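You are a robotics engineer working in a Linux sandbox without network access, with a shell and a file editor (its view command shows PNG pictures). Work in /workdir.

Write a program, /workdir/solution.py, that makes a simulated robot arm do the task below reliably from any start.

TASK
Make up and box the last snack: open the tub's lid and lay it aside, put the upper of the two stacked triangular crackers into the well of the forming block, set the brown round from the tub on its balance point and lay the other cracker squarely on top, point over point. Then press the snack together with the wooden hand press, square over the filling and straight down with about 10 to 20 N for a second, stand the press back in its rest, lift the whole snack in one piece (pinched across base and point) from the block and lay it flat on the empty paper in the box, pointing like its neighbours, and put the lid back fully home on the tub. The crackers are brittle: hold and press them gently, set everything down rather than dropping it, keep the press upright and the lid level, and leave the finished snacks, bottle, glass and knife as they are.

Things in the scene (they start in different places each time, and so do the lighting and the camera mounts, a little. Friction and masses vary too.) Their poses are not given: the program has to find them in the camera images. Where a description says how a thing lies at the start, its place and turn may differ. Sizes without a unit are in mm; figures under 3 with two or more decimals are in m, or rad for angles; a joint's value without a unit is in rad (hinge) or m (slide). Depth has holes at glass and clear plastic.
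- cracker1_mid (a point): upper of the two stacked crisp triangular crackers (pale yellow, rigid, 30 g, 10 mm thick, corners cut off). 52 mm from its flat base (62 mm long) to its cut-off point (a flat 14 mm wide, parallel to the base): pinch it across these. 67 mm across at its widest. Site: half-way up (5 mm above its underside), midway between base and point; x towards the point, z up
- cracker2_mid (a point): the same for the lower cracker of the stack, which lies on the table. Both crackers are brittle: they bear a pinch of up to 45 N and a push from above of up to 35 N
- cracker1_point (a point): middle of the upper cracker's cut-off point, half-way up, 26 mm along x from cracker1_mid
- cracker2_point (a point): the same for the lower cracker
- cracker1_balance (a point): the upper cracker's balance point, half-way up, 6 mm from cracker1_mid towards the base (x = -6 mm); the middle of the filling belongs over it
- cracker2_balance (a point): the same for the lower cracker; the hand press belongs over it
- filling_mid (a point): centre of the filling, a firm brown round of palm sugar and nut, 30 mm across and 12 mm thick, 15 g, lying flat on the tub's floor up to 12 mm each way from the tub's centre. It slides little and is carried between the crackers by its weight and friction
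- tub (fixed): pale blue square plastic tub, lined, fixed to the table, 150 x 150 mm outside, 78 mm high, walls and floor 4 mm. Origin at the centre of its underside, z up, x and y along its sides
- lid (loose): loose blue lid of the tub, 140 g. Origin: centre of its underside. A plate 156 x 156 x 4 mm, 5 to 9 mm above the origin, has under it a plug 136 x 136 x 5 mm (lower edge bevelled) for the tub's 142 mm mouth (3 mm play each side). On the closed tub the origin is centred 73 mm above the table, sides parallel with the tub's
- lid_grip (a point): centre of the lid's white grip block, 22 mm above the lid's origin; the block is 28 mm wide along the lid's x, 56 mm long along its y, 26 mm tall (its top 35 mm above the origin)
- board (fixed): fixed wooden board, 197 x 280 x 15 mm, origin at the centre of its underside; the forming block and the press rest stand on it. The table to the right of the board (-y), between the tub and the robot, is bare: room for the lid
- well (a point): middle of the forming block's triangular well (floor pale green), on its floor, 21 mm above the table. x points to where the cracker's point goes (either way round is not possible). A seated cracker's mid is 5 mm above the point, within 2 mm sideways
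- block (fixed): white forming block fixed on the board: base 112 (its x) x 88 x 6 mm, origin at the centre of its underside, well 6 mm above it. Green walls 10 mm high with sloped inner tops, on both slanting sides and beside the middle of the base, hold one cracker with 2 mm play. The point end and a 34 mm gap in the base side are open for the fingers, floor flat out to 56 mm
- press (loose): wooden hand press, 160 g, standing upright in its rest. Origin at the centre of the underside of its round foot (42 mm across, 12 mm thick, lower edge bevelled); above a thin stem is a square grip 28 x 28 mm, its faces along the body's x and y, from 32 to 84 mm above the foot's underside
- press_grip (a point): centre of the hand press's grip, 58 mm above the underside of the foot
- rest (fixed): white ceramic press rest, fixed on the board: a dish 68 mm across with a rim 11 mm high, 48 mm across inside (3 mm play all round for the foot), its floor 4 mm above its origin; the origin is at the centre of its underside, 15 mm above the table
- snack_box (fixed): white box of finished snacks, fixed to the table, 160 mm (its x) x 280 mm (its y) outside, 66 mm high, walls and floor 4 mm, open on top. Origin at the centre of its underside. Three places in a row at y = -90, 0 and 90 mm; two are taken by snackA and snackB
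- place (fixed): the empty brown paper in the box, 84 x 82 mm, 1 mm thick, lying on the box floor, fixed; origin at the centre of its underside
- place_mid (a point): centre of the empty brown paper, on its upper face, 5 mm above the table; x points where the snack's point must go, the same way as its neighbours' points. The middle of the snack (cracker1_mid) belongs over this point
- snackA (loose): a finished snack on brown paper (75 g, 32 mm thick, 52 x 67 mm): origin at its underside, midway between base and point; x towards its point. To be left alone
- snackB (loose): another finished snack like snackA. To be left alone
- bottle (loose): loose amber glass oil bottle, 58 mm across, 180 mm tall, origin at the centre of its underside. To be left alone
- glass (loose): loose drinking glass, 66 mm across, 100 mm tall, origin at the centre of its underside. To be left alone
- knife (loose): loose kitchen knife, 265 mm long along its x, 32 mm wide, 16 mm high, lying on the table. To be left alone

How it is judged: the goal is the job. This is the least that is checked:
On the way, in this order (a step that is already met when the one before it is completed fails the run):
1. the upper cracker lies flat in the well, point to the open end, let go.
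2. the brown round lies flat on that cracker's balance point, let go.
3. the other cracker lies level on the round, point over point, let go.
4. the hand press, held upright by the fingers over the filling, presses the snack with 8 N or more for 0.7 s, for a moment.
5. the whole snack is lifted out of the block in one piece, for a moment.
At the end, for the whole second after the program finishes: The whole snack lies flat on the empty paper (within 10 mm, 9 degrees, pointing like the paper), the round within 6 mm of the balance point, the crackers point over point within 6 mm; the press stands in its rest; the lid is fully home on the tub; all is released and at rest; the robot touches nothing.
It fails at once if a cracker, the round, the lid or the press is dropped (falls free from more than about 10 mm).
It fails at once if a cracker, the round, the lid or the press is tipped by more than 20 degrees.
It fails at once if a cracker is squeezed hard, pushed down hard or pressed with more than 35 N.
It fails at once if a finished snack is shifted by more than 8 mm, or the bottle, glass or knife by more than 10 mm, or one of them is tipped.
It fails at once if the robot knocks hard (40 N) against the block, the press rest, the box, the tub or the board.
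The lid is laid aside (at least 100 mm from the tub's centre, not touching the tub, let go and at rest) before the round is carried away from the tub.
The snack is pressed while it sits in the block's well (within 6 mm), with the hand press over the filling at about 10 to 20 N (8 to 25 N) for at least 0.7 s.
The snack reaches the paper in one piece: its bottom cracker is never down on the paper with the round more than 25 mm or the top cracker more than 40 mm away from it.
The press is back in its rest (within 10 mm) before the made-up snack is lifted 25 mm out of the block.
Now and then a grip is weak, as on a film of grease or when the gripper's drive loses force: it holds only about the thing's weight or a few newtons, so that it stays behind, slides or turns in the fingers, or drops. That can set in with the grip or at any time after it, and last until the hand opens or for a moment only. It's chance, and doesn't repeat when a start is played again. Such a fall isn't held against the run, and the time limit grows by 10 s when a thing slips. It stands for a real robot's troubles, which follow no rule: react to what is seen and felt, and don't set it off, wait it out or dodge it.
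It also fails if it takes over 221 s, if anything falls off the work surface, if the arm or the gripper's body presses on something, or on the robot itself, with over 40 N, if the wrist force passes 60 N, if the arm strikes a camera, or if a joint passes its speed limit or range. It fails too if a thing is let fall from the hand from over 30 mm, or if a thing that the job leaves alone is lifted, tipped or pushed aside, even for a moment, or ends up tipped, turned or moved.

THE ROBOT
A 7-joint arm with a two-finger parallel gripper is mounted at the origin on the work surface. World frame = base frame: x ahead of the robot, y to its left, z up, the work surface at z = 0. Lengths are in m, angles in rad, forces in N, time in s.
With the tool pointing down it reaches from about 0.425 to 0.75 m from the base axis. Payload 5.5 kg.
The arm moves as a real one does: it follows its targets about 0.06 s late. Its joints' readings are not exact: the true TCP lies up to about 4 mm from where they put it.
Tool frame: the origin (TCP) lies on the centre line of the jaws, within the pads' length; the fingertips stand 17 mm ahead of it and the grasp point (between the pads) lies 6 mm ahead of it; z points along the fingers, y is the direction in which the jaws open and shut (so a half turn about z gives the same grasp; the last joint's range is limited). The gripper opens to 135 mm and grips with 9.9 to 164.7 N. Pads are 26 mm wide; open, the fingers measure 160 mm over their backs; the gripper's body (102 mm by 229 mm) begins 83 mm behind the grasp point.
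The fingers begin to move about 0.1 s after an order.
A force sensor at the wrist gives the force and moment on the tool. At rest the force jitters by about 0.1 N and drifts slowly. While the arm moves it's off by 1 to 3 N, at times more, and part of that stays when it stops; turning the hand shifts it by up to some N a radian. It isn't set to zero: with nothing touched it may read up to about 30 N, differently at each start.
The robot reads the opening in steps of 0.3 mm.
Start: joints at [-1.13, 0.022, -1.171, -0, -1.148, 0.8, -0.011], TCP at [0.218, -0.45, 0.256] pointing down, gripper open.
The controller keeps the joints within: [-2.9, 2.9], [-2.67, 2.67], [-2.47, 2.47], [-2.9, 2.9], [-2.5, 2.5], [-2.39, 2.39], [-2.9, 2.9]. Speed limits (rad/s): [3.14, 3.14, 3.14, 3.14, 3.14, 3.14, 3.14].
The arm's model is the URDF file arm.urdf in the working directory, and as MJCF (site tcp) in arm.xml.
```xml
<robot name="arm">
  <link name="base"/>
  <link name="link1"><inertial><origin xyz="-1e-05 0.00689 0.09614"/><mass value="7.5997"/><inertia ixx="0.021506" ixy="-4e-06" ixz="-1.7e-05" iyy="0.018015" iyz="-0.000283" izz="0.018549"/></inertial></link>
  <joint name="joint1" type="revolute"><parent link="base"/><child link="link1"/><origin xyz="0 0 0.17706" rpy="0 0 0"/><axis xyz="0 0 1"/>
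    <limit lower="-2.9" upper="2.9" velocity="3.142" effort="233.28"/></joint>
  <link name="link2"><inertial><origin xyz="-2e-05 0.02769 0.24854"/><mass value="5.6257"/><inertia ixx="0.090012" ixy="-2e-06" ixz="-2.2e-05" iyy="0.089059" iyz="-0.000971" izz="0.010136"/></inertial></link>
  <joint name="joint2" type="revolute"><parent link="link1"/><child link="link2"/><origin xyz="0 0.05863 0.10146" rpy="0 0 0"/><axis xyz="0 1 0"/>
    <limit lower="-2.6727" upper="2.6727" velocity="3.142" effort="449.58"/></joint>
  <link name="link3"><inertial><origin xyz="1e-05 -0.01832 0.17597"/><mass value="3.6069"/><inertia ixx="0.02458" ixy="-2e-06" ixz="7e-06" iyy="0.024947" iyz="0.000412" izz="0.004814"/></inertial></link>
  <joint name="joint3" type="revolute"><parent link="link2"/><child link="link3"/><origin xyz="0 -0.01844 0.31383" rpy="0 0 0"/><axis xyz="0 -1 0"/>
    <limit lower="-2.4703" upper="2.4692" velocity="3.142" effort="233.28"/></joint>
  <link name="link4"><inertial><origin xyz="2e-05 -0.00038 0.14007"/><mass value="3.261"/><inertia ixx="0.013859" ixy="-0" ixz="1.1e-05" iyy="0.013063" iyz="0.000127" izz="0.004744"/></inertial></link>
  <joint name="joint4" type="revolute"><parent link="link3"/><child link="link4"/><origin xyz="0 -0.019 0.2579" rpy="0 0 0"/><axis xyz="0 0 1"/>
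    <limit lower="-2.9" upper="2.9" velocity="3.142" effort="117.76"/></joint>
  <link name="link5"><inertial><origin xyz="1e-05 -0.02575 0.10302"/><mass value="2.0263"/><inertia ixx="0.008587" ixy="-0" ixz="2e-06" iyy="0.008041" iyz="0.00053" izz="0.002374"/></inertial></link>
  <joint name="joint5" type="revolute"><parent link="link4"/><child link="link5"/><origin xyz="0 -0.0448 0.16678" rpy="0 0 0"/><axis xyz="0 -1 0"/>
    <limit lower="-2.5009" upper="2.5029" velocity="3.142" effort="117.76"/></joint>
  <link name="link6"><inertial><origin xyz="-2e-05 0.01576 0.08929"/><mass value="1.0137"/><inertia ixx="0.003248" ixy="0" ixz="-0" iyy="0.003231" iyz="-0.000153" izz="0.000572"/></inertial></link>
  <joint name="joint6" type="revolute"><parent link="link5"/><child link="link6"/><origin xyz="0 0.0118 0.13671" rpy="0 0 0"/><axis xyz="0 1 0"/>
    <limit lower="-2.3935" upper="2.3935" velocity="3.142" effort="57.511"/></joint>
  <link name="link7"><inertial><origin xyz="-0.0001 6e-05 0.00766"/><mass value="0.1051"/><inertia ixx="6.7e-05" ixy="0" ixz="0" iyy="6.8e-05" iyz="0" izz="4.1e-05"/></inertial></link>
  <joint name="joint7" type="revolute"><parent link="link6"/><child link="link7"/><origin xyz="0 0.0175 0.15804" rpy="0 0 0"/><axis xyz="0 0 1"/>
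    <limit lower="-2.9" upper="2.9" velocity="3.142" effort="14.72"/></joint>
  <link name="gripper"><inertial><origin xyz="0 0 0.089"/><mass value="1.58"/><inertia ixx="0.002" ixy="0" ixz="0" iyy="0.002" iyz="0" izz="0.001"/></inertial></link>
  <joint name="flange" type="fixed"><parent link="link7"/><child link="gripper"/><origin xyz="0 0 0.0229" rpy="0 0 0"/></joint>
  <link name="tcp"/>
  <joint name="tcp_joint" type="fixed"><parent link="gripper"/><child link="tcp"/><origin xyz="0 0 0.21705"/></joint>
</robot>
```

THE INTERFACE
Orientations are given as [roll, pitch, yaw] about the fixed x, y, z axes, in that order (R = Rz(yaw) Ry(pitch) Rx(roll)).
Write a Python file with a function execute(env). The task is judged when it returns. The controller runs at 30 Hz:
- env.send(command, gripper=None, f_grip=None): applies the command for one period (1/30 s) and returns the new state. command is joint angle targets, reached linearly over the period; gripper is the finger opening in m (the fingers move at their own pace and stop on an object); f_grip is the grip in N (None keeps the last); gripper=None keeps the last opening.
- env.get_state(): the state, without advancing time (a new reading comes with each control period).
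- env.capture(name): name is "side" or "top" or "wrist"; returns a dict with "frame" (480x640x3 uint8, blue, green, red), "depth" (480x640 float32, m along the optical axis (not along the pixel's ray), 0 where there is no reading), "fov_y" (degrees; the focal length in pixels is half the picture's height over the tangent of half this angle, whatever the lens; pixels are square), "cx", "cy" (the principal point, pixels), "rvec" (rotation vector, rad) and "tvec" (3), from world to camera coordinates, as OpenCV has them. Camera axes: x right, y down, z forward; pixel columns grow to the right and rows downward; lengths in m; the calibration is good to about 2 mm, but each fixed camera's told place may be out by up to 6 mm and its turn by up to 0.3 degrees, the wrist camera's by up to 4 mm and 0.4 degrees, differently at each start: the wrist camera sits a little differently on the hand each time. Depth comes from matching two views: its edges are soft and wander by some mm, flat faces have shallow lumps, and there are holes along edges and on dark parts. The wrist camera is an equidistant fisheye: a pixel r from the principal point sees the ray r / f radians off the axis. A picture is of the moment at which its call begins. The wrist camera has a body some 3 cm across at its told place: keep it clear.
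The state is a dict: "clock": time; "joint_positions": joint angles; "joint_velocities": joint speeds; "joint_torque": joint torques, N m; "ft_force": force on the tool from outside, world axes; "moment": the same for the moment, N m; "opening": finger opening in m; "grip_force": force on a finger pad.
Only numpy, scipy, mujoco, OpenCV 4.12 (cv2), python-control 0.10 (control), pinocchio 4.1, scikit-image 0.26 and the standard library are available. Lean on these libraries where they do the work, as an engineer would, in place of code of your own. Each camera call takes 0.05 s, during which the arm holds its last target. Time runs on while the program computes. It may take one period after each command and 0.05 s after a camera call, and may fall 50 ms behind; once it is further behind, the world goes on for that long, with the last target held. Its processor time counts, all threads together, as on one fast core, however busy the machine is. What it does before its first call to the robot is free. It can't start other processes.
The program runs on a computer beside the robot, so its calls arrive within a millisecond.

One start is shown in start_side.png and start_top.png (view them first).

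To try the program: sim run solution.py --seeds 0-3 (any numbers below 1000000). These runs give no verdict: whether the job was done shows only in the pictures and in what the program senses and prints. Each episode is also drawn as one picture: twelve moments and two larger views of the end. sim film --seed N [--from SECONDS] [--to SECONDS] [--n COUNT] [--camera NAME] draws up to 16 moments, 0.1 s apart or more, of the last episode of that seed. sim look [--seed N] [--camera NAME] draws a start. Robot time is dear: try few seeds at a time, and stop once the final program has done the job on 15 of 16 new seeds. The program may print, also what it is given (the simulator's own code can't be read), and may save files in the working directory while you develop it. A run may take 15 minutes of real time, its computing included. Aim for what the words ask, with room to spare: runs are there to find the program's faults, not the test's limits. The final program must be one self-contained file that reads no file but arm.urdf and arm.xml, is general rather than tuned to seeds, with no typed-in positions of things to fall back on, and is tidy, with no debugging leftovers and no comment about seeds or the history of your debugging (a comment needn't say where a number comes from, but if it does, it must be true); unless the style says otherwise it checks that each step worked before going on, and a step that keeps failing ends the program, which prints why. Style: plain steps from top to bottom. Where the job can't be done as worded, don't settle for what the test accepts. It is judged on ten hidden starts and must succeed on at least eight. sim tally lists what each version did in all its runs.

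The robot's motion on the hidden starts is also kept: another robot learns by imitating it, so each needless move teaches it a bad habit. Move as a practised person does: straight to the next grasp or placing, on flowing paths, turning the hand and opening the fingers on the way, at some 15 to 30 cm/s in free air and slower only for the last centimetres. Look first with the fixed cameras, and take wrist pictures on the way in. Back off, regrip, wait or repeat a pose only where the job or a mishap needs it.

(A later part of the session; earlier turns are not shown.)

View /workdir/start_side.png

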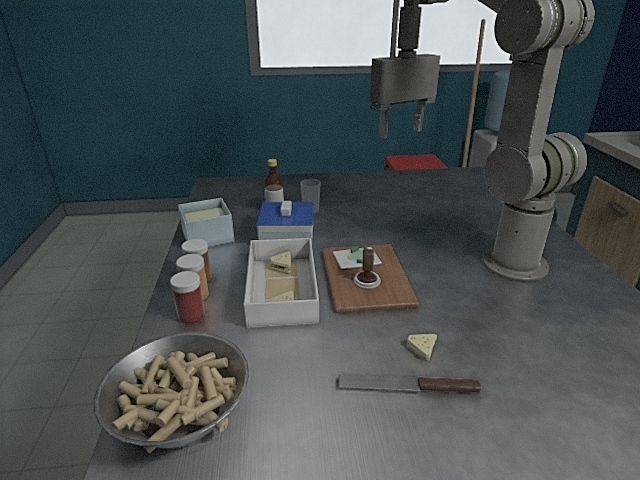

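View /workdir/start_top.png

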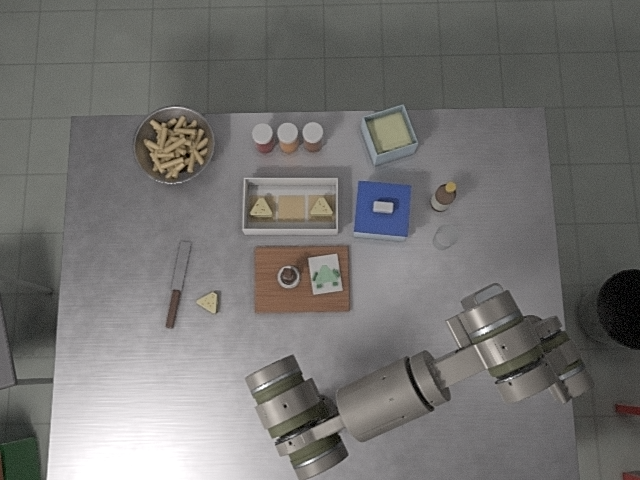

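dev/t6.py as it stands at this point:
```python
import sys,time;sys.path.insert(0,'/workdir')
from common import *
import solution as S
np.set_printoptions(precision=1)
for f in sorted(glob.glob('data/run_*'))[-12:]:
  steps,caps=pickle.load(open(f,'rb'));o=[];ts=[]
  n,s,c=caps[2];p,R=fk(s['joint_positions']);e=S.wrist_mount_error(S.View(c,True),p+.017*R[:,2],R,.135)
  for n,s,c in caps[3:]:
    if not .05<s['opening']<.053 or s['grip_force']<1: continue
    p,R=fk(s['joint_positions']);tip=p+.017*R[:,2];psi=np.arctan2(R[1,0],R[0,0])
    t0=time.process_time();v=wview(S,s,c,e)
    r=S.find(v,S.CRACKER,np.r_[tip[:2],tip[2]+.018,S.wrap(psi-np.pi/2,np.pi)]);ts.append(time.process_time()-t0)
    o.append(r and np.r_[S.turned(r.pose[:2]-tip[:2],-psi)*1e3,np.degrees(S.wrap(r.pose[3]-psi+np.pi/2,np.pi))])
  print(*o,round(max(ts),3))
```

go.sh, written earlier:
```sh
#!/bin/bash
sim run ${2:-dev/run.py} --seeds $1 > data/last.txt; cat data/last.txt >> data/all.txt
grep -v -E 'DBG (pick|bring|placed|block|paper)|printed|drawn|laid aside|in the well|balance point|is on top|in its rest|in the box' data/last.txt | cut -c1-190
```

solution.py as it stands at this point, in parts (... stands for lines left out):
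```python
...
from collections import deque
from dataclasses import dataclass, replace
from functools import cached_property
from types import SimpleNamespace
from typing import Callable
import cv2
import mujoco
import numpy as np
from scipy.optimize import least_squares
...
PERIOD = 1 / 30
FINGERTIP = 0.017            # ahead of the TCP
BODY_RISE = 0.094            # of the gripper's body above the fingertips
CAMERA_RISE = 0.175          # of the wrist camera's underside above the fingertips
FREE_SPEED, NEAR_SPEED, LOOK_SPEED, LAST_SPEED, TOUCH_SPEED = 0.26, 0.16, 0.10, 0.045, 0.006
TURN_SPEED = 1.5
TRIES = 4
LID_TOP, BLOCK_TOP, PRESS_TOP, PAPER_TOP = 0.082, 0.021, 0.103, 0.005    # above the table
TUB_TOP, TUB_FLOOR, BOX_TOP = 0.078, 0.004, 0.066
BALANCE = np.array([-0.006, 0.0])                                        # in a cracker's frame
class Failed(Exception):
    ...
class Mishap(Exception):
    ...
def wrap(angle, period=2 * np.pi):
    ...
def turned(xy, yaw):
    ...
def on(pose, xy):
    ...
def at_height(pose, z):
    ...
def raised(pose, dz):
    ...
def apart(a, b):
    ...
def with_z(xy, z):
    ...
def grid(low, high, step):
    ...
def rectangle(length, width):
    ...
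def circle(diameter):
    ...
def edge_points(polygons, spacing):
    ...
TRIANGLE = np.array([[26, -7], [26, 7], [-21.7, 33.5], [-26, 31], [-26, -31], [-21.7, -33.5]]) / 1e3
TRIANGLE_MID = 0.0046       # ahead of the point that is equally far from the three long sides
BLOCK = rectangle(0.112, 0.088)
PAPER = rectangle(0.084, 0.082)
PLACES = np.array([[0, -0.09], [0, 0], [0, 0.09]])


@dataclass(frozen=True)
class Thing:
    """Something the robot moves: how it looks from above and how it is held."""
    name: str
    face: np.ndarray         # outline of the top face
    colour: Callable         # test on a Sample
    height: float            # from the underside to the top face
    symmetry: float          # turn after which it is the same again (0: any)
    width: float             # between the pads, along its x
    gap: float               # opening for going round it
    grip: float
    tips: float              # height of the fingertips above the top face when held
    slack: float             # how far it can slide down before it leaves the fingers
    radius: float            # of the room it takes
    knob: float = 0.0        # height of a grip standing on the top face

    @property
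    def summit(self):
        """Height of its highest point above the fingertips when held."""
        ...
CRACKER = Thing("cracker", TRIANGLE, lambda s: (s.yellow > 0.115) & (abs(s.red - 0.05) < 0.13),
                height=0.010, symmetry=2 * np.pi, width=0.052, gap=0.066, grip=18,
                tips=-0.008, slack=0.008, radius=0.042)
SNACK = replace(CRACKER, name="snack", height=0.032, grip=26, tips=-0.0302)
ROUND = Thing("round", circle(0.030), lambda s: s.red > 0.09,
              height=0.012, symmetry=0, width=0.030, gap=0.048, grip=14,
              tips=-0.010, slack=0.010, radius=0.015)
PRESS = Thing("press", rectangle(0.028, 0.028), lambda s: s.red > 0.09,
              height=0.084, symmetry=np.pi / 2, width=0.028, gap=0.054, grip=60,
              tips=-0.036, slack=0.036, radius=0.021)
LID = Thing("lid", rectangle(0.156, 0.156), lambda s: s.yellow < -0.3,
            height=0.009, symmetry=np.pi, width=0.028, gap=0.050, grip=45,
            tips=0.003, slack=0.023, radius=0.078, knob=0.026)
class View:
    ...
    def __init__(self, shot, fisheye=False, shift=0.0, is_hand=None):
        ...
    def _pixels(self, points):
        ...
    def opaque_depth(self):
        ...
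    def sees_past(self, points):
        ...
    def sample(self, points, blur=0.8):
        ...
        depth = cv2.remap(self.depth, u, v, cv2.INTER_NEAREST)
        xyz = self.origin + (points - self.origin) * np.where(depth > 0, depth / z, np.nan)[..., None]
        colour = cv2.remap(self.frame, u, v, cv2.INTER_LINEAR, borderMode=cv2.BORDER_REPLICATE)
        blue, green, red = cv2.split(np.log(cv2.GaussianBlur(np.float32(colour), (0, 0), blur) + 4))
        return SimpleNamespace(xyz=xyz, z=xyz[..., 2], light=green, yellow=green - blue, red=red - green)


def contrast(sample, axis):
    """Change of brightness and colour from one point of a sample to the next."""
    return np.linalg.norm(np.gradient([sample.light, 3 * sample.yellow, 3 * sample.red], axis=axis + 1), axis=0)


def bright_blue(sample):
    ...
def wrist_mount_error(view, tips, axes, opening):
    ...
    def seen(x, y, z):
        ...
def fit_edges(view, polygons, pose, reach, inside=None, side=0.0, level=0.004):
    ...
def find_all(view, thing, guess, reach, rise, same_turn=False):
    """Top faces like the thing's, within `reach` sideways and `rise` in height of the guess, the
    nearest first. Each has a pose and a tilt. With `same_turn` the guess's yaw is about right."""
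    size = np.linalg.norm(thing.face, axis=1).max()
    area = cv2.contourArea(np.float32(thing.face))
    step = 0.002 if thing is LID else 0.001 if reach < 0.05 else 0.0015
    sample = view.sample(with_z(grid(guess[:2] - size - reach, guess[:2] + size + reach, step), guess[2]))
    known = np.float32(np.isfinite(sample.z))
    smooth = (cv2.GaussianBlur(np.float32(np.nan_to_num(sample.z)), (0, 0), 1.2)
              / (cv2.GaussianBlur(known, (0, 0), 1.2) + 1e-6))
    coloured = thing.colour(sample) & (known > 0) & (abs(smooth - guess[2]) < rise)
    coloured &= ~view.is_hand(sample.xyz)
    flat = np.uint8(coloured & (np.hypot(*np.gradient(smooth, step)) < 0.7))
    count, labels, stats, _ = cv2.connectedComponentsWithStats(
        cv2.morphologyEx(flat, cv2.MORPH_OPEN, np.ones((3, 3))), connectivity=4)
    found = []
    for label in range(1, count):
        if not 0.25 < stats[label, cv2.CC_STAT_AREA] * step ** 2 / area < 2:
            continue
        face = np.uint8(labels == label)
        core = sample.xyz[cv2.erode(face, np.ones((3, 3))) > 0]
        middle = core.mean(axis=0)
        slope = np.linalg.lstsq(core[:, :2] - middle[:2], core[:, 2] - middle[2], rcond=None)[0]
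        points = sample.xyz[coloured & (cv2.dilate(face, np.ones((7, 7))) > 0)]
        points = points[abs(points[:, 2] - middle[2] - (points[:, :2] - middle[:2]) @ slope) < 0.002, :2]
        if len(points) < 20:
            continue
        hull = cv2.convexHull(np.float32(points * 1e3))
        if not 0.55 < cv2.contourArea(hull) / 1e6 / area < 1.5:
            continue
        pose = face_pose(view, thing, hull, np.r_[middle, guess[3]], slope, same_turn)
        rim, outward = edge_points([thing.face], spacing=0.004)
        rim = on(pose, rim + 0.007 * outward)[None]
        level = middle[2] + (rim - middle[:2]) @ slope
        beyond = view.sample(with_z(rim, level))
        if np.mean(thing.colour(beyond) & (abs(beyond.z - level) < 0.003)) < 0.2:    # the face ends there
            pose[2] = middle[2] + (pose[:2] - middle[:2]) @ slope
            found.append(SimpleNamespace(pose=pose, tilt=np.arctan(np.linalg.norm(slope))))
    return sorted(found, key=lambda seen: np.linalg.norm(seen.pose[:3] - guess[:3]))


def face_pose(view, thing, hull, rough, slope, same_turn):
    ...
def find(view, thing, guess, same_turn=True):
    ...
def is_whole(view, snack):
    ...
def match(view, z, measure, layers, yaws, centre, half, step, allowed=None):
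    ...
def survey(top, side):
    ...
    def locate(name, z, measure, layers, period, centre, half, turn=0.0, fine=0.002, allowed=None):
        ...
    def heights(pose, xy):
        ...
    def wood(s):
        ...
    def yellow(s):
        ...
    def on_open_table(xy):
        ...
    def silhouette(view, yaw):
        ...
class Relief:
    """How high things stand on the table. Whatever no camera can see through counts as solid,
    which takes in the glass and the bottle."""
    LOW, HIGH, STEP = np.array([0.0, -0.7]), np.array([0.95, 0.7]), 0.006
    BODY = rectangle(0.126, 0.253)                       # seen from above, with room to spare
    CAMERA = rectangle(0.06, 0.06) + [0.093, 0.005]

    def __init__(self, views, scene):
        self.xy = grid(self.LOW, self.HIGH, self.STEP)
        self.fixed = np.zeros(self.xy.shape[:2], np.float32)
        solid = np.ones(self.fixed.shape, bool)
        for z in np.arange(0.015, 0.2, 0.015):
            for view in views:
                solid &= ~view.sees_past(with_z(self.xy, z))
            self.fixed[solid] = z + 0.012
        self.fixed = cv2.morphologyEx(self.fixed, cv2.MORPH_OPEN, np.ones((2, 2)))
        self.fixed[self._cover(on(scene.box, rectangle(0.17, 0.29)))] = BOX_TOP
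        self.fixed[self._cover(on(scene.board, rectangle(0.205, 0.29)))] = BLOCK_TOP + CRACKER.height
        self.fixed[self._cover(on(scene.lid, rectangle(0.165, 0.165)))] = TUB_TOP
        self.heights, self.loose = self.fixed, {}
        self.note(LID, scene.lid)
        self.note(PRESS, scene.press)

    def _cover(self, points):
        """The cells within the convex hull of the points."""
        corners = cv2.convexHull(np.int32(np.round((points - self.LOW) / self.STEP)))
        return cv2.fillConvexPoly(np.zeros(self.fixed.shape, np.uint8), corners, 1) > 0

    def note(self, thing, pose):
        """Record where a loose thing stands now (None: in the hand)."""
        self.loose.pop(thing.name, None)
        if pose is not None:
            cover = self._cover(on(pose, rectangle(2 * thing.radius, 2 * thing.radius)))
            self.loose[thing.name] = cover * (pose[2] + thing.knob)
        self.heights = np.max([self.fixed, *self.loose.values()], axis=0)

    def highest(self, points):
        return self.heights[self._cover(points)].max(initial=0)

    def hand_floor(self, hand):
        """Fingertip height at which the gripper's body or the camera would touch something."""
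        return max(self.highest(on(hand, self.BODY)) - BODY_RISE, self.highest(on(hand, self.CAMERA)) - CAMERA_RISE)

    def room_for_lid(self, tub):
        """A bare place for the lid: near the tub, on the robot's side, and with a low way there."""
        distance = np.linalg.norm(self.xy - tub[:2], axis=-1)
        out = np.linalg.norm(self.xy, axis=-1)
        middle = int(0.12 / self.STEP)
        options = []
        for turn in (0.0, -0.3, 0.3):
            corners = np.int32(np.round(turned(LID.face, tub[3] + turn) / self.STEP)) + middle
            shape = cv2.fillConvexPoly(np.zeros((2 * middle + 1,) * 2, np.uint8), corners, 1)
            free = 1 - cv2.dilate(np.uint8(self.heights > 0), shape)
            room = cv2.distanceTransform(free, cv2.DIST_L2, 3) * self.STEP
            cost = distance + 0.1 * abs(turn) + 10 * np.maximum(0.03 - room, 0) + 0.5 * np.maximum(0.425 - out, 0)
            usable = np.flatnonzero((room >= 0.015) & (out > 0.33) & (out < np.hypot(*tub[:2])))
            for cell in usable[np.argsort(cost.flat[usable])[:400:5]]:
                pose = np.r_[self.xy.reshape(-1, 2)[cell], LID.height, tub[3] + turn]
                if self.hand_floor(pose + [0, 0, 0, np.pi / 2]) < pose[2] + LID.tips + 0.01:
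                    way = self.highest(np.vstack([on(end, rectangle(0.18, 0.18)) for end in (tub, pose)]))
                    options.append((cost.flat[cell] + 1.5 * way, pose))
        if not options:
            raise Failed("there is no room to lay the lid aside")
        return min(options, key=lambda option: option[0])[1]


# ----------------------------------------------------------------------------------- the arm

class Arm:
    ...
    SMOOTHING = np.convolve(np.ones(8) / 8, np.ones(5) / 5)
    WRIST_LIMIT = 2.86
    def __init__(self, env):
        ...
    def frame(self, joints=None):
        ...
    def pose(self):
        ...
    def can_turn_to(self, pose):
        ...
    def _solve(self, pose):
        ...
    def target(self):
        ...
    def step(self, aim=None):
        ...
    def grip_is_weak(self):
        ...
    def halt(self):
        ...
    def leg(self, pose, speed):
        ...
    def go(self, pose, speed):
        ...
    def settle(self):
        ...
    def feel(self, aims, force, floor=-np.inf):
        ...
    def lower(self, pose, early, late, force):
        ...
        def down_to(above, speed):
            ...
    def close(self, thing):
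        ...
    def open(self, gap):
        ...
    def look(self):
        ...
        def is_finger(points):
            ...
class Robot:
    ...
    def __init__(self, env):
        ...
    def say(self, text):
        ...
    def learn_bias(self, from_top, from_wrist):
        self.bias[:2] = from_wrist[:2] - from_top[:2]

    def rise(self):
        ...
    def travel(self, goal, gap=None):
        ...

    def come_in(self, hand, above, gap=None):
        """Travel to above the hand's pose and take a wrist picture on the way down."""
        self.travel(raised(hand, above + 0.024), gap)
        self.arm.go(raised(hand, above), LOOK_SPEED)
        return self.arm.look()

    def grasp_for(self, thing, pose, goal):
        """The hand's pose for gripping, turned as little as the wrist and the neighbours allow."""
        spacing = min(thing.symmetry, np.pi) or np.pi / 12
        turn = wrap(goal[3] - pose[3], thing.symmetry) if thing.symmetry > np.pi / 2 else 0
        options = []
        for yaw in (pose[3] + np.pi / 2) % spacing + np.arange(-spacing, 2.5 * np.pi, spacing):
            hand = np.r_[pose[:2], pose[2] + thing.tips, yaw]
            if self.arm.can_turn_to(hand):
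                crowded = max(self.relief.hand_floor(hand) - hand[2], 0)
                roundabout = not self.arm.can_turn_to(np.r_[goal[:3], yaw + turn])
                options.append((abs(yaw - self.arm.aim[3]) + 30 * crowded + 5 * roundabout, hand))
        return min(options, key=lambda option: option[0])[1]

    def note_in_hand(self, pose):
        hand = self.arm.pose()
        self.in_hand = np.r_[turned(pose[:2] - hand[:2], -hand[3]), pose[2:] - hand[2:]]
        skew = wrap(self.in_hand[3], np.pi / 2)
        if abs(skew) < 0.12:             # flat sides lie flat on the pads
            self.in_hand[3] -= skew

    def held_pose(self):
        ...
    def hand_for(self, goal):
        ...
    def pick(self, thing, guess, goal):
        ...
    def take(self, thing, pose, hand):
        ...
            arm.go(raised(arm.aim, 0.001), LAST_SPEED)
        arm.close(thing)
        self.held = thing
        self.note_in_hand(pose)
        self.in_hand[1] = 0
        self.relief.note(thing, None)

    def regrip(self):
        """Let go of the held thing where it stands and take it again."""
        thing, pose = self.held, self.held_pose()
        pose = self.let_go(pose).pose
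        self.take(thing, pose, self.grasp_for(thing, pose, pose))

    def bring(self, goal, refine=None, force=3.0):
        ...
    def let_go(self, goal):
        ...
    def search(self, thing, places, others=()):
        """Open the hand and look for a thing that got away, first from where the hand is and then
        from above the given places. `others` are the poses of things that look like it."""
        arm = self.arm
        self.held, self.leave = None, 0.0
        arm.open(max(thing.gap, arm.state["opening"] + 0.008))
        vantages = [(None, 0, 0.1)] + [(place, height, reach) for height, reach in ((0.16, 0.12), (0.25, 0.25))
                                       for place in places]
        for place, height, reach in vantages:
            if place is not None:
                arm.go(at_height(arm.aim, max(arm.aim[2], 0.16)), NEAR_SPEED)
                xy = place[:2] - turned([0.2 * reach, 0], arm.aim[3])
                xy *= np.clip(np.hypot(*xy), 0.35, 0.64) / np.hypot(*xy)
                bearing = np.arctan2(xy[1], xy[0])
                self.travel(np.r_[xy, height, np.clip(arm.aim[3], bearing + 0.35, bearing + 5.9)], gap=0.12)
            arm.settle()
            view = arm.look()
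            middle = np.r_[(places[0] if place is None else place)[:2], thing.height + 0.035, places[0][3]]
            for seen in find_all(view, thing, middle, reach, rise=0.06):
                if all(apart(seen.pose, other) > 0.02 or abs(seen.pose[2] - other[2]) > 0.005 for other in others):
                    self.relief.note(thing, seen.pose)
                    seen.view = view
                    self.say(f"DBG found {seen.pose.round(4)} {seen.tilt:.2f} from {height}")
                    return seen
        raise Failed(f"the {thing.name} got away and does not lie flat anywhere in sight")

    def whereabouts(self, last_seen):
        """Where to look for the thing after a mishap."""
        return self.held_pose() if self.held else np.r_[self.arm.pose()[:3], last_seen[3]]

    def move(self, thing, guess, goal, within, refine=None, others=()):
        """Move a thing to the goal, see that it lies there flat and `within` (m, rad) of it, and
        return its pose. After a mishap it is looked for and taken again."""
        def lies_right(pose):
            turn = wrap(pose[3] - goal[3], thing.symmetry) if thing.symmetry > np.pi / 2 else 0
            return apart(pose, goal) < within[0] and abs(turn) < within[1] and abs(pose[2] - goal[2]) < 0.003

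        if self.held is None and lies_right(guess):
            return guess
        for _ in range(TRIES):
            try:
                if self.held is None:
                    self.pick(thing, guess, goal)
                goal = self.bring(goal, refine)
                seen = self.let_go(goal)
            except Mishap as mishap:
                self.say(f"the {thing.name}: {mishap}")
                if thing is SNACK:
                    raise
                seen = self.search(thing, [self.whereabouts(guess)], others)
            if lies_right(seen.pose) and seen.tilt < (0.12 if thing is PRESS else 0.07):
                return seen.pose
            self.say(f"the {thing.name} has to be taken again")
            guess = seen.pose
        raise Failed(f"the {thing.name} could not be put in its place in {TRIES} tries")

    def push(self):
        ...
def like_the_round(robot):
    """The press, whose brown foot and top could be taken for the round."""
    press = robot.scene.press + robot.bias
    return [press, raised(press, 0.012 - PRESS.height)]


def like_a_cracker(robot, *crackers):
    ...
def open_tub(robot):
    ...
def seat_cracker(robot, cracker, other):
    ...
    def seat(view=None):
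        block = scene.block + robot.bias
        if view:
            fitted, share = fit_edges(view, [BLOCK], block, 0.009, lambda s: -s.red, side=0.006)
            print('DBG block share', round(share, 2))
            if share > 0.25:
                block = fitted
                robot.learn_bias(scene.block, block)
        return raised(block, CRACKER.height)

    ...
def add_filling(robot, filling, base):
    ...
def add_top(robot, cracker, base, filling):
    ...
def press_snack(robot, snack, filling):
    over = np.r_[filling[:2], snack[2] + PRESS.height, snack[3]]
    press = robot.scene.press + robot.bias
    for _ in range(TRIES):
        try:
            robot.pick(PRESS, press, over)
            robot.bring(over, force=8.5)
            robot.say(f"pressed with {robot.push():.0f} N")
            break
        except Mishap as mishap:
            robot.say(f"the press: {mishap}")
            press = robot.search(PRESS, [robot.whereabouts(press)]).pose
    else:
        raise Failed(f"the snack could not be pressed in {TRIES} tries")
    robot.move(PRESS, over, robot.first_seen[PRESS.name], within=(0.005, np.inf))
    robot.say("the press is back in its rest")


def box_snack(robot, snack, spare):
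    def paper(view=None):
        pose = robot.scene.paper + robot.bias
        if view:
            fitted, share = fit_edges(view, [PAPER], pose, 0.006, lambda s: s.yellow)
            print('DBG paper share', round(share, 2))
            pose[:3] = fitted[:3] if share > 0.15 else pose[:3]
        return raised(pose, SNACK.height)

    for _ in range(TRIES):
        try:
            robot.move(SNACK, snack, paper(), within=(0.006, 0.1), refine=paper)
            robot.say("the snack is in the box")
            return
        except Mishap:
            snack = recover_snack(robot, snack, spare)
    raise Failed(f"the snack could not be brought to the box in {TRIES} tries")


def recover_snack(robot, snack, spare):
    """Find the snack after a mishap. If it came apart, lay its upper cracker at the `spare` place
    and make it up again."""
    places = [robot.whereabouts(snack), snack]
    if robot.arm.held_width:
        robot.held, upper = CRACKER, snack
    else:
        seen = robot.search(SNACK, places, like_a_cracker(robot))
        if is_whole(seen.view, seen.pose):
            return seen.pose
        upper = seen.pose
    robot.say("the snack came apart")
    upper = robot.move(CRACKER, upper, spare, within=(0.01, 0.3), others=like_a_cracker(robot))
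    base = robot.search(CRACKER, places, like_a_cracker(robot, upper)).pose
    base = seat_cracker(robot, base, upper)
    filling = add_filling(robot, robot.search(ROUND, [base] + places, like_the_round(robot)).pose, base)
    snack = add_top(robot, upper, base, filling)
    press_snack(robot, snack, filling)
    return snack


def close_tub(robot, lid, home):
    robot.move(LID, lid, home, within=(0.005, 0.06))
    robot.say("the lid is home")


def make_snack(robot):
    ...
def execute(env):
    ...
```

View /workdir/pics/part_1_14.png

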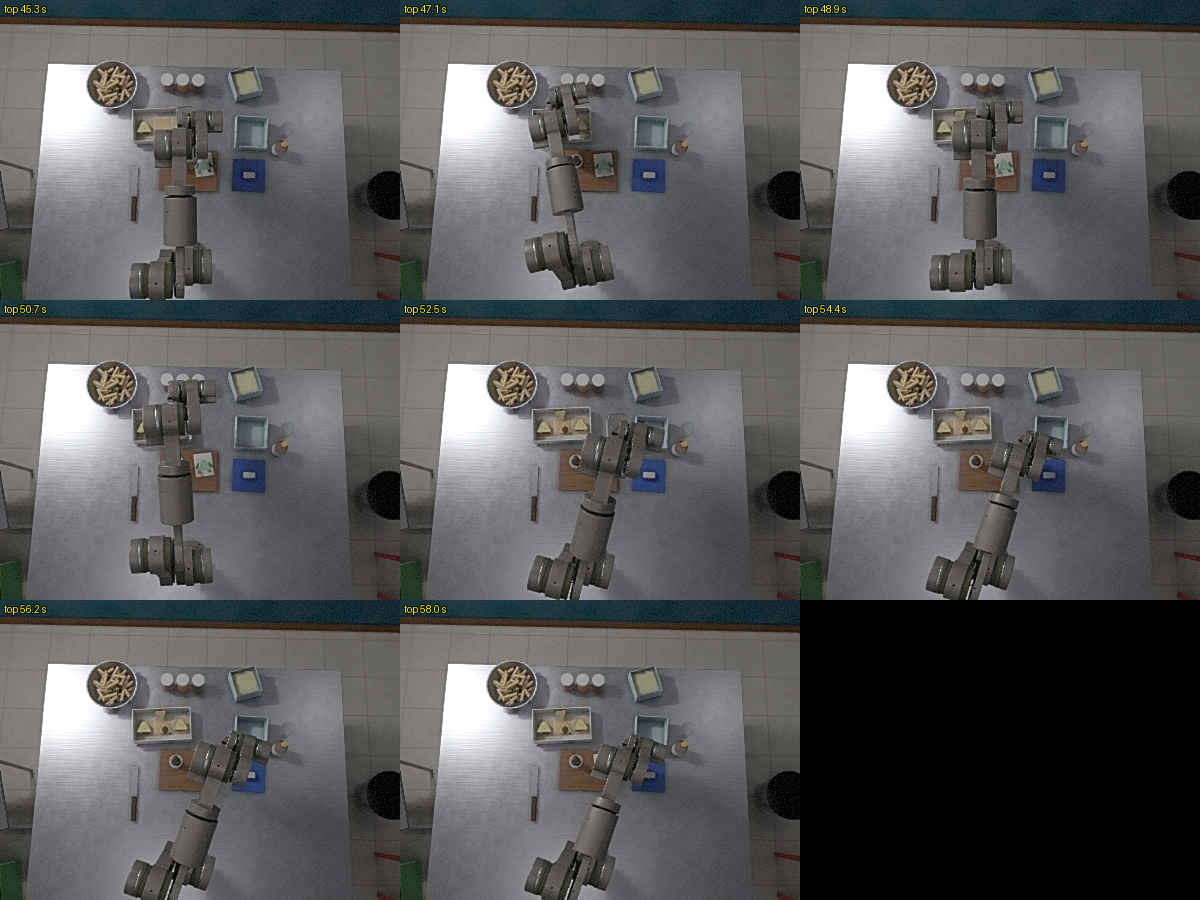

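```bash
cd /workdir; python - <<'E'
exec(open('dev/ed.py').read())
span("        if np.mean(thing.colour(beyond)","    return sorted(found","""        pose[2] = middle[2] + (pose[:2] - middle[:2]) @ slope
        stands_out = np.mean((abs(beyond.z - level) < 0.003) & ~view.is_hand(beyond.xyz)) < 0.45
        if stands_out and pose[2] > min(thing.height, 0.012) - 0.0035:
            found.append(SimpleNamespace(pose=pose, slope=slope, tilt=np.arctan(np.linalg.norm(slope)), view=view))
""")
rep("                    seen.view = view\n","")
span("    def __init__(self, views, scene):","    def room_for_lid","""    def __init__(self, views, scene):
        self.xy = grid(self.LOW, self.HIGH, self.STEP)
        seen = np.zeros(self.xy.shape[:2], np.float32)
        solid = np.ones(seen.shape, bool)
        for z in np.arange(0.015, 0.2, 0.015):
            for view in views:
                solid &= ~view.sees_past(with_z(self.xy, z))
            seen[solid] = z + 0.012
        self.seen = cv2.morphologyEx(seen, cv2.MORPH_OPEN, np.ones((2, 2)))
        self.loose = {}
        self.place_fixtures(scene, np.zeros(4))
        self.note(LID, scene.lid)
        self.note(PRESS, scene.press)

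    def place_fixtures(self, scene, bias):
        \"\"\"Draw the fixed things twice: as they are, and filled up, for travelling over them.\"\"\"
        def draw(heights, *shapes):
            for pose, polygon, height in shapes:
                heights[self._cover(on(pose + bias, polygon))] = height
            return heights

        self.hollow = draw(self.seen.copy(), (scene.board, rectangle(0.197, 0.28), 0.015),
                           (scene.block, BLOCK, BLOCK_TOP), (scene.press, circle(0.068), 0.026),
                           (scene.lid, rectangle(0.15, 0.15), TUB_TOP), (scene.lid, rectangle(0.134, 0.134), TUB_FLOOR),
                           (scene.box, rectangle(0.16, 0.28), BOX_TOP), (scene.box, rectangle(0.144, 0.264), 0.004),
                           *[(snack, circle(0.07), snack[2]) for snack in scene.snacks])
        self.filled = draw(self.hollow.copy(), (scene.board, rectangle(0.2, 0.285), BLOCK_TOP + CRACKER.height),
                           (scene.lid, rectangle(0.155, 0.155), TUB_TOP), (scene.box, rectangle(0.165, 0.285), BOX_TOP))

    def _cover(self, points):
        \"\"\"The cells within the convex hull of the points.\"\"\"
        corners = cv2.convexHull(np.int32(np.round((points - self.LOW) / self.STEP)))
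        x, y, width, height = cv2.boundingRect(corners)
        rows, columns = np.nonzero(cv2.fillConvexPoly(np.zeros((height, width), np.uint8), corners - [x, y], 1))
        return np.clip(rows + y, 0, self.seen.shape[0] - 1), np.clip(columns + x, 0, self.seen.shape[1] - 1)

    def note(self, thing, pose):
        \"\"\"Record where a loose thing stands now (None: in the hand).\"\"\"
        self.loose[thing.name] = heights = np.zeros_like(self.seen)
        if pose is not None:
            heights[self._cover(on(pose, rectangle(2 * thing.radius, 2 * thing.radius)))] = pose[2] + thing.knob

    def highest(self, points):
        cells = self._cover(points)
        return max(heights[cells].max() for heights in (self.filled, *self.loose.values()))

    def hand_floor(self, hand):
        \"\"\"Fingertip height at which the gripper's body or the camera would touch something.\"\"\"
        return max(self.highest(on(hand, self.BODY)) - BODY_RISE, self.highest(on(hand, self.CAMERA)) - CAMERA_RISE)

    def finger_floor(self, hand, gap, margin):
        \"\"\"Height of the fixed things under the open fingers, or within `margin` of them.\"\"\"
        finger = rectangle(0.022 + 2 * margin, 0.009 + 2 * margin)
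        return max(self.hollow[self._cover(on(hand, finger + [0, side * (gap / 2 + 0.006)]))].max() for side in (-1, 1))

""")
rep("free = 1 - cv2.dilate(np.uint8(self.heights > 0), shape)","free = 1 - cv2.dilate(np.uint8(self.filled > 0), shape)")
rep("""        self.bias[:2] = from_wrist[:2] - from_top[:2]
""","""        self.bias[:2] = from_wrist[:2] - from_top[:2]
        self.relief.place_fixtures(self.scene, self.bias)
""")
span("    def grasp_for(","    def note_in_hand","""    def grasp_for(self, thing, pose, goal, careful=False):
        \"\"\"The hand's pose for gripping, turned as little as the wrist and the neighbours allow.
        With `careful` the thing may lie anywhere, so the fingers are kept off the walls as well.\"\"\"
        spacing = min(thing.symmetry, np.pi) or np.pi / 12
        turn = wrap(goal[3] - pose[3], thing.symmetry) if thing.symmetry > np.pi / 2 else 0
        options = []
        for yaw in (pose[3] + np.pi / 2) % spacing + np.arange(-spacing, 2.5 * np.pi, spacing):
            for off_centre in (0, -0.006, 0.006) if careful and thing is ROUND else (0,):
                hand = np.r_[pose[:2] + turned([off_centre, 0], yaw), pose[2] + thing.tips, yaw]
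                if not self.arm.can_turn_to(hand):
                    continue
                floors = [self.relief.hand_floor(hand)]
                if careful:
                    floors += [self.relief.finger_floor(hand, thing.gap, margin) for margin in (0, 0.004, 0.008)]
                crowded = np.sum(np.maximum(np.array(floors) - hand[2], 0))
                roundabout = not self.arm.can_turn_to(np.r_[goal[:3], yaw + turn])
                options.append((abs(yaw - self.arm.aim[3]) + 60 * crowded + 50 * abs(off_centre) + 5 * roundabout, hand))
        return min(options, key=lambda option: option[0])[1]

""")
span("    def pick(","    def regrip","""    def pick(self, thing, guess, goal, found=None):
        \"\"\"Take the thing from about the guessed pose. `found` is the sighting of one that got away.\"\"\"
        arm, careful = self.arm, found is not None
        hand = self.grasp_for(thing, guess, goal, careful)
        walls = self.relief.highest(on(hand, rectangle(0.05, thing.gap + 0.05))) - hand[2]
        view = self.come_in(hand, max(thing.summit + 0.04, (walls + 0.012) * careful), thing.gap)
        seen = find(view, thing, guess, same_turn=False) or found
        if seen is None:
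            raise Mishap("it is not where it was expected")
        self.first_seen.setdefault(thing.name, seen.pose)
        hand = self.grasp_for(thing, seen.pose, goal, careful)
        if seen.tilt > 0.08:             # reach down to the lower of the two sides to be pinched
            hand[2] -= abs(seen.slope @ turned([0, thing.width / 2], hand[3]))
        if careful or abs(hand[3] - arm.aim[3]) > 0.7:
            arm.go(at_height(hand, arm.aim[2]), NEAR_SPEED)
        clear = hand[2] + thing.summit + 0.012
        if careful:
            clear = max(clear, self.relief.finger_floor(hand, thing.gap, 0.005) + 0.015)
        arm.go(at_height(hand, min(clear, arm.aim[2])), LOOK_SPEED)
        self.take(thing, seen.pose, hand, careful)
        self.say(f"DBG pick {thing.name} seen-guess {(seen.pose-guess).round(4)} tilt {seen.tilt:.3f} err {(self.arm.pose()-hand).round(4)} w {self.arm.held_width:.4f}")

    def take(self, thing, pose, hand, careful=False):
        \"\"\"Lower the open fingers round the thing and close them.\"\"\"
        arm = self.arm
        self.leave = thing.summit + 0.022
        if not careful:
            arm.go(at_height(hand, min(hand[2] + 0.01, arm.aim[2])), LOOK_SPEED)
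        if arm.feel([*arm.leg(hand, 2.5 * TOUCH_SPEED if careful else LAST_SPEED), *[hand] * 9], 6):
            if arm.pose()[2] > hand[2] + thing.slack - 0.003:
                arm.go(raised(arm.aim, 0.01), LAST_SPEED)
                raise Mishap("a finger came down on something")
            arm.go(raised(arm.aim, 0.001), LAST_SPEED)
        arm.close(thing)
        self.held = thing
        self.note_in_hand(pose)
        self.in_hand[1] = 0
        self.relief.note(thing, None)

""")
rep("xy = place[:2] - turned([0.2 * reach, 0], arm.aim[3])","xy = place[:2] - turned([0.08, 0], arm.aim[3])       # the camera over the place")
rep("def move(self, thing, guess, goal, within, refine=None, others=()):","def move(self, thing, guess, goal, within, refine=None, others=()):")
span("        if self.held is None and lies_right(guess)","    def push(","""        seen = guess if isinstance(guess, Sighting) else None
        origin = guess = seen.pose if seen else guess
        for attempt in range(TRIES + 1):
            if seen and lies_right(seen):
                return seen.pose
            if attempt == TRIES:
                raise Failed(f"the {thing.name} could not be put in its place in {TRIES} tries")
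            try:
                if self.held is None:
                    self.pick(thing, guess, goal, seen)
                goal = self.bring(goal, refine)
                seen = self.let_go(goal)
            except Mishap as mishap:
                self.say(f"the {thing.name}: {mishap}")
                if thing is SNACK:
                    raise
                seen = self.search(thing, [self.whereabouts(guess), origin, goal], others)
            guess = seen.pose

""")
span("        def lies_right(pose):","        seen = guess if","""        def lies_right(seen):
            turn = wrap(seen.pose[3] - goal[3], thing.symmetry) if thing.symmetry > np.pi / 2 else 0
            return (apart(seen.pose, goal) < within[0] and abs(turn) < within[1]
                    and abs(seen.pose[2] - goal[2]) < 0.003 and seen.tilt < (0.12 if thing is PRESS else 0.07))

""")
rep("""        return its pose. After a mishap it is looked for and taken again.\"\"\"""","""        return its pose. `guess` is a pose, or the Sighting of a thing that got away. After a mishap
        it is looked for and taken again.\"\"\"""")
rep("SimpleNamespace(pose=pose, slope=slope, tilt=np.arctan(np.linalg.norm(slope)), view=view)","Sighting(pose, slope, view)")
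rep("def contrast(",'''@dataclass
class Sighting:
    """A thing's top face as seen in a picture."""
    pose: np.ndarray
    slope: np.ndarray        # of its height along x and y
    view: View

    @property
    def tilt(self):
        return np.arctan(np.linalg.norm(self.slope))


def contrast(''')
rep("""    nearest first. Each has a pose and a tilt. With""","""    nearest first. With""")
rep("""    press = robot.scene.press + robot.bias
    for _ in range(TRIES):
        try:
            robot.pick(PRESS, press, over)""","""    press, found = robot.scene.press + robot.bias, None
    for _ in range(TRIES):
        try:
            robot.pick(PRESS, press, over, found)""")
rep("""            press = robot.search(PRESS, [robot.whereabouts(press)]).pose""","""            found = robot.search(PRESS, [robot.whereabouts(press)])
            press = found.pose""")
span("def box_snack","def close_tub",'''def box_snack(robot, snack, spare):
    def paper(view=None):
        pose = robot.scene.paper + robot.bias
        if view:
            fitted, share = fit_edges(view, [PAPER], pose, 0.006, lambda s: s.yellow)
            if share > 0.15:
                pose[:3] = fitted[:3]
        return raised(pose, SNACK.height)

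    well = snack
    for _ in range(TRIES):
        try:
            robot.move(SNACK, snack, paper(), within=(0.006, 0.1), refine=paper)
            robot.say("the snack is in the box")
            return
        except Mishap:
            snack = recover_snack(robot, well, spare)
    raise Failed(f"the snack could not be brought to the box in {TRIES} tries")


def recover_snack(robot, well, spare):
    """Find the snack after a mishap. If it came apart, lay its upper cracker at the `spare` place
    and make it up again."""
    places = [robot.whereabouts(well), well]
    if robot.arm.held_width:
        robot.held, upper = CRACKER, well
    else:
        upper = robot.search(SNACK, places, like_a_cracker(robot))
        if is_whole(upper.view, upper.pose):
            return upper
    robot.say("the snack came apart")
    upper = robot.move(CRACKER, upper, spare, within=(0.01, 0.3), others=like_a_cracker(robot))
    base = seat_cracker(robot, robot.search(CRACKER, places, like_a_cracker(robot, upper)), upper)
    filling = add_filling(robot, robot.search(ROUND, [base] + places, like_the_round(robot)), base)
    snack = add_top(robot, upper, base, filling)
    press_snack(robot, snack, filling)
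    return snack


''')
rep("            print('DBG block share', round(share, 2))\n","")
save()
E
sed -i 's/rel.heights/rel.hollow/' dev/t1.py; python dev/t1.py | head -5; python dev/t6.py 2>&1 | head -8;  dev/go.sh 15,16 dev/injC.py; dev/go.sh 17,18 dev/injD.py
```

```text
[-0.9 -0.7  2.9] 46.0 [ 0.39   -0.25    0.009  -0.0731] 0.463 [0.67 0.11 0.11]
[ 2.2 -0.9  0.8] 15.0 [ 0.33   -0.358   0.009   0.1135] 0.487 [0.59 0.08 0.11]
[ 1.8 -1.3  1.9] -29.0 [ 0.336  -0.244   0.009  -0.2475] 0.415 [0.6  0.08 0.09]
[1.5 2.8 1.4] -25.0 [ 0.366  -0.406   0.009   0.1908] 0.547 [0.61 0.11 0.13]
[-1.  -0.5 -2.5] 11.0 [ 0.414 -0.25   0.009 -0.156] 0.484 [0.69 0.11 0.12]
[ 0.3 -0.4 -0.2] [ 0.9 -0.5  0.6] [ 0.4  0.4 -0.8] 0.017
[ 0.9 -0.3 -0.7] [ 0.2 -0.1 -0.3] [-1.8  0.3 -9.8] 0.016
[ 0.8 -0.2  0.5] [ 1.2 -0.4  0.6] [-1.   0.3 -1. ] 0.02
[ 0.4 -0.3  0.1] [ 0.2 -0.3  0.5] [ 0.6  0.2 -1. ] 0.016
[ 0.7 -0.6  0.5] [ 0.6 -0.5  1.2] [ 0.2  0.1 -0.2] 0.019
[-0.2 -0.8 -0.2] [-0.8 -0.6  0. ] [ 1.9 -0.3 -0.4] 0.016
[-0.7 -0.3  0. ] [-0.5 -0.3  0.4] [ 0.6  0.  -0.5] 0.018
[-0.2 -0.4 -0.1] 0.018
seed 15: ran (56.45 s, 0.3 s of it while the program computed)
  peaks (forces smoothed over 0.04 s; joint_speed as a share of its limit): {'wrist_N': 15.45, 'joint_speed': 0.29}
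     24.8 s  the grip on the cracker is weak
    INJECT at 33.93
     35.0 s  the press touched too soon
     38.7 s  pressed with 16 N
     54.2 s  the lid is home
    /workdir/data/run_224426_12688.pkl
seed 16: ran (34.45 s, 0.28 s of it while the program computed)
  peaks (forces smoothed over 0.04 s; joint_speed as a share of its limit): {'wrist_N': 11.48, 'joint_speed': 0.29}
    INJECT at 30.14
     30.6 s  the press: it slipped out of the fingers
    Stopped: the press got away and does not lie flat anywhere in sight.
    /workdir/data/run_224354_12690.pkl
2 run
seed 17: ran (55.06 s, 0.23 s of it while the program computed)
  peaks (forces smoothed over 0.04 s; joint_speed as a share of its limit): {'wrist_N': 28.02, 'joint_speed': 0.32}
    INJECT at 5.94
      6.3 s  the lid touched too soon
     36.2 s  pressed with 16 N
     52.8 s  the lid is home
    /workdir/data/run_224511_17460.pkl
seed 18: ran (54.73 s, 0.32 s of it while the program computed)
  peaks (forces smoothed over 0.04 s; joint_speed as a share of its limit): {'wrist_N': 37.83, 'joint_speed': 0.33}
    INJECT at 5.19
      5.6 s  the lid touched too soon
     11.9 s  the grip on the cracker is weak
     36.8 s  pressed with 17 N
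     52.5 s  the lid is home
    /workdir/data/run_224546_17459.pkl
2 run
```

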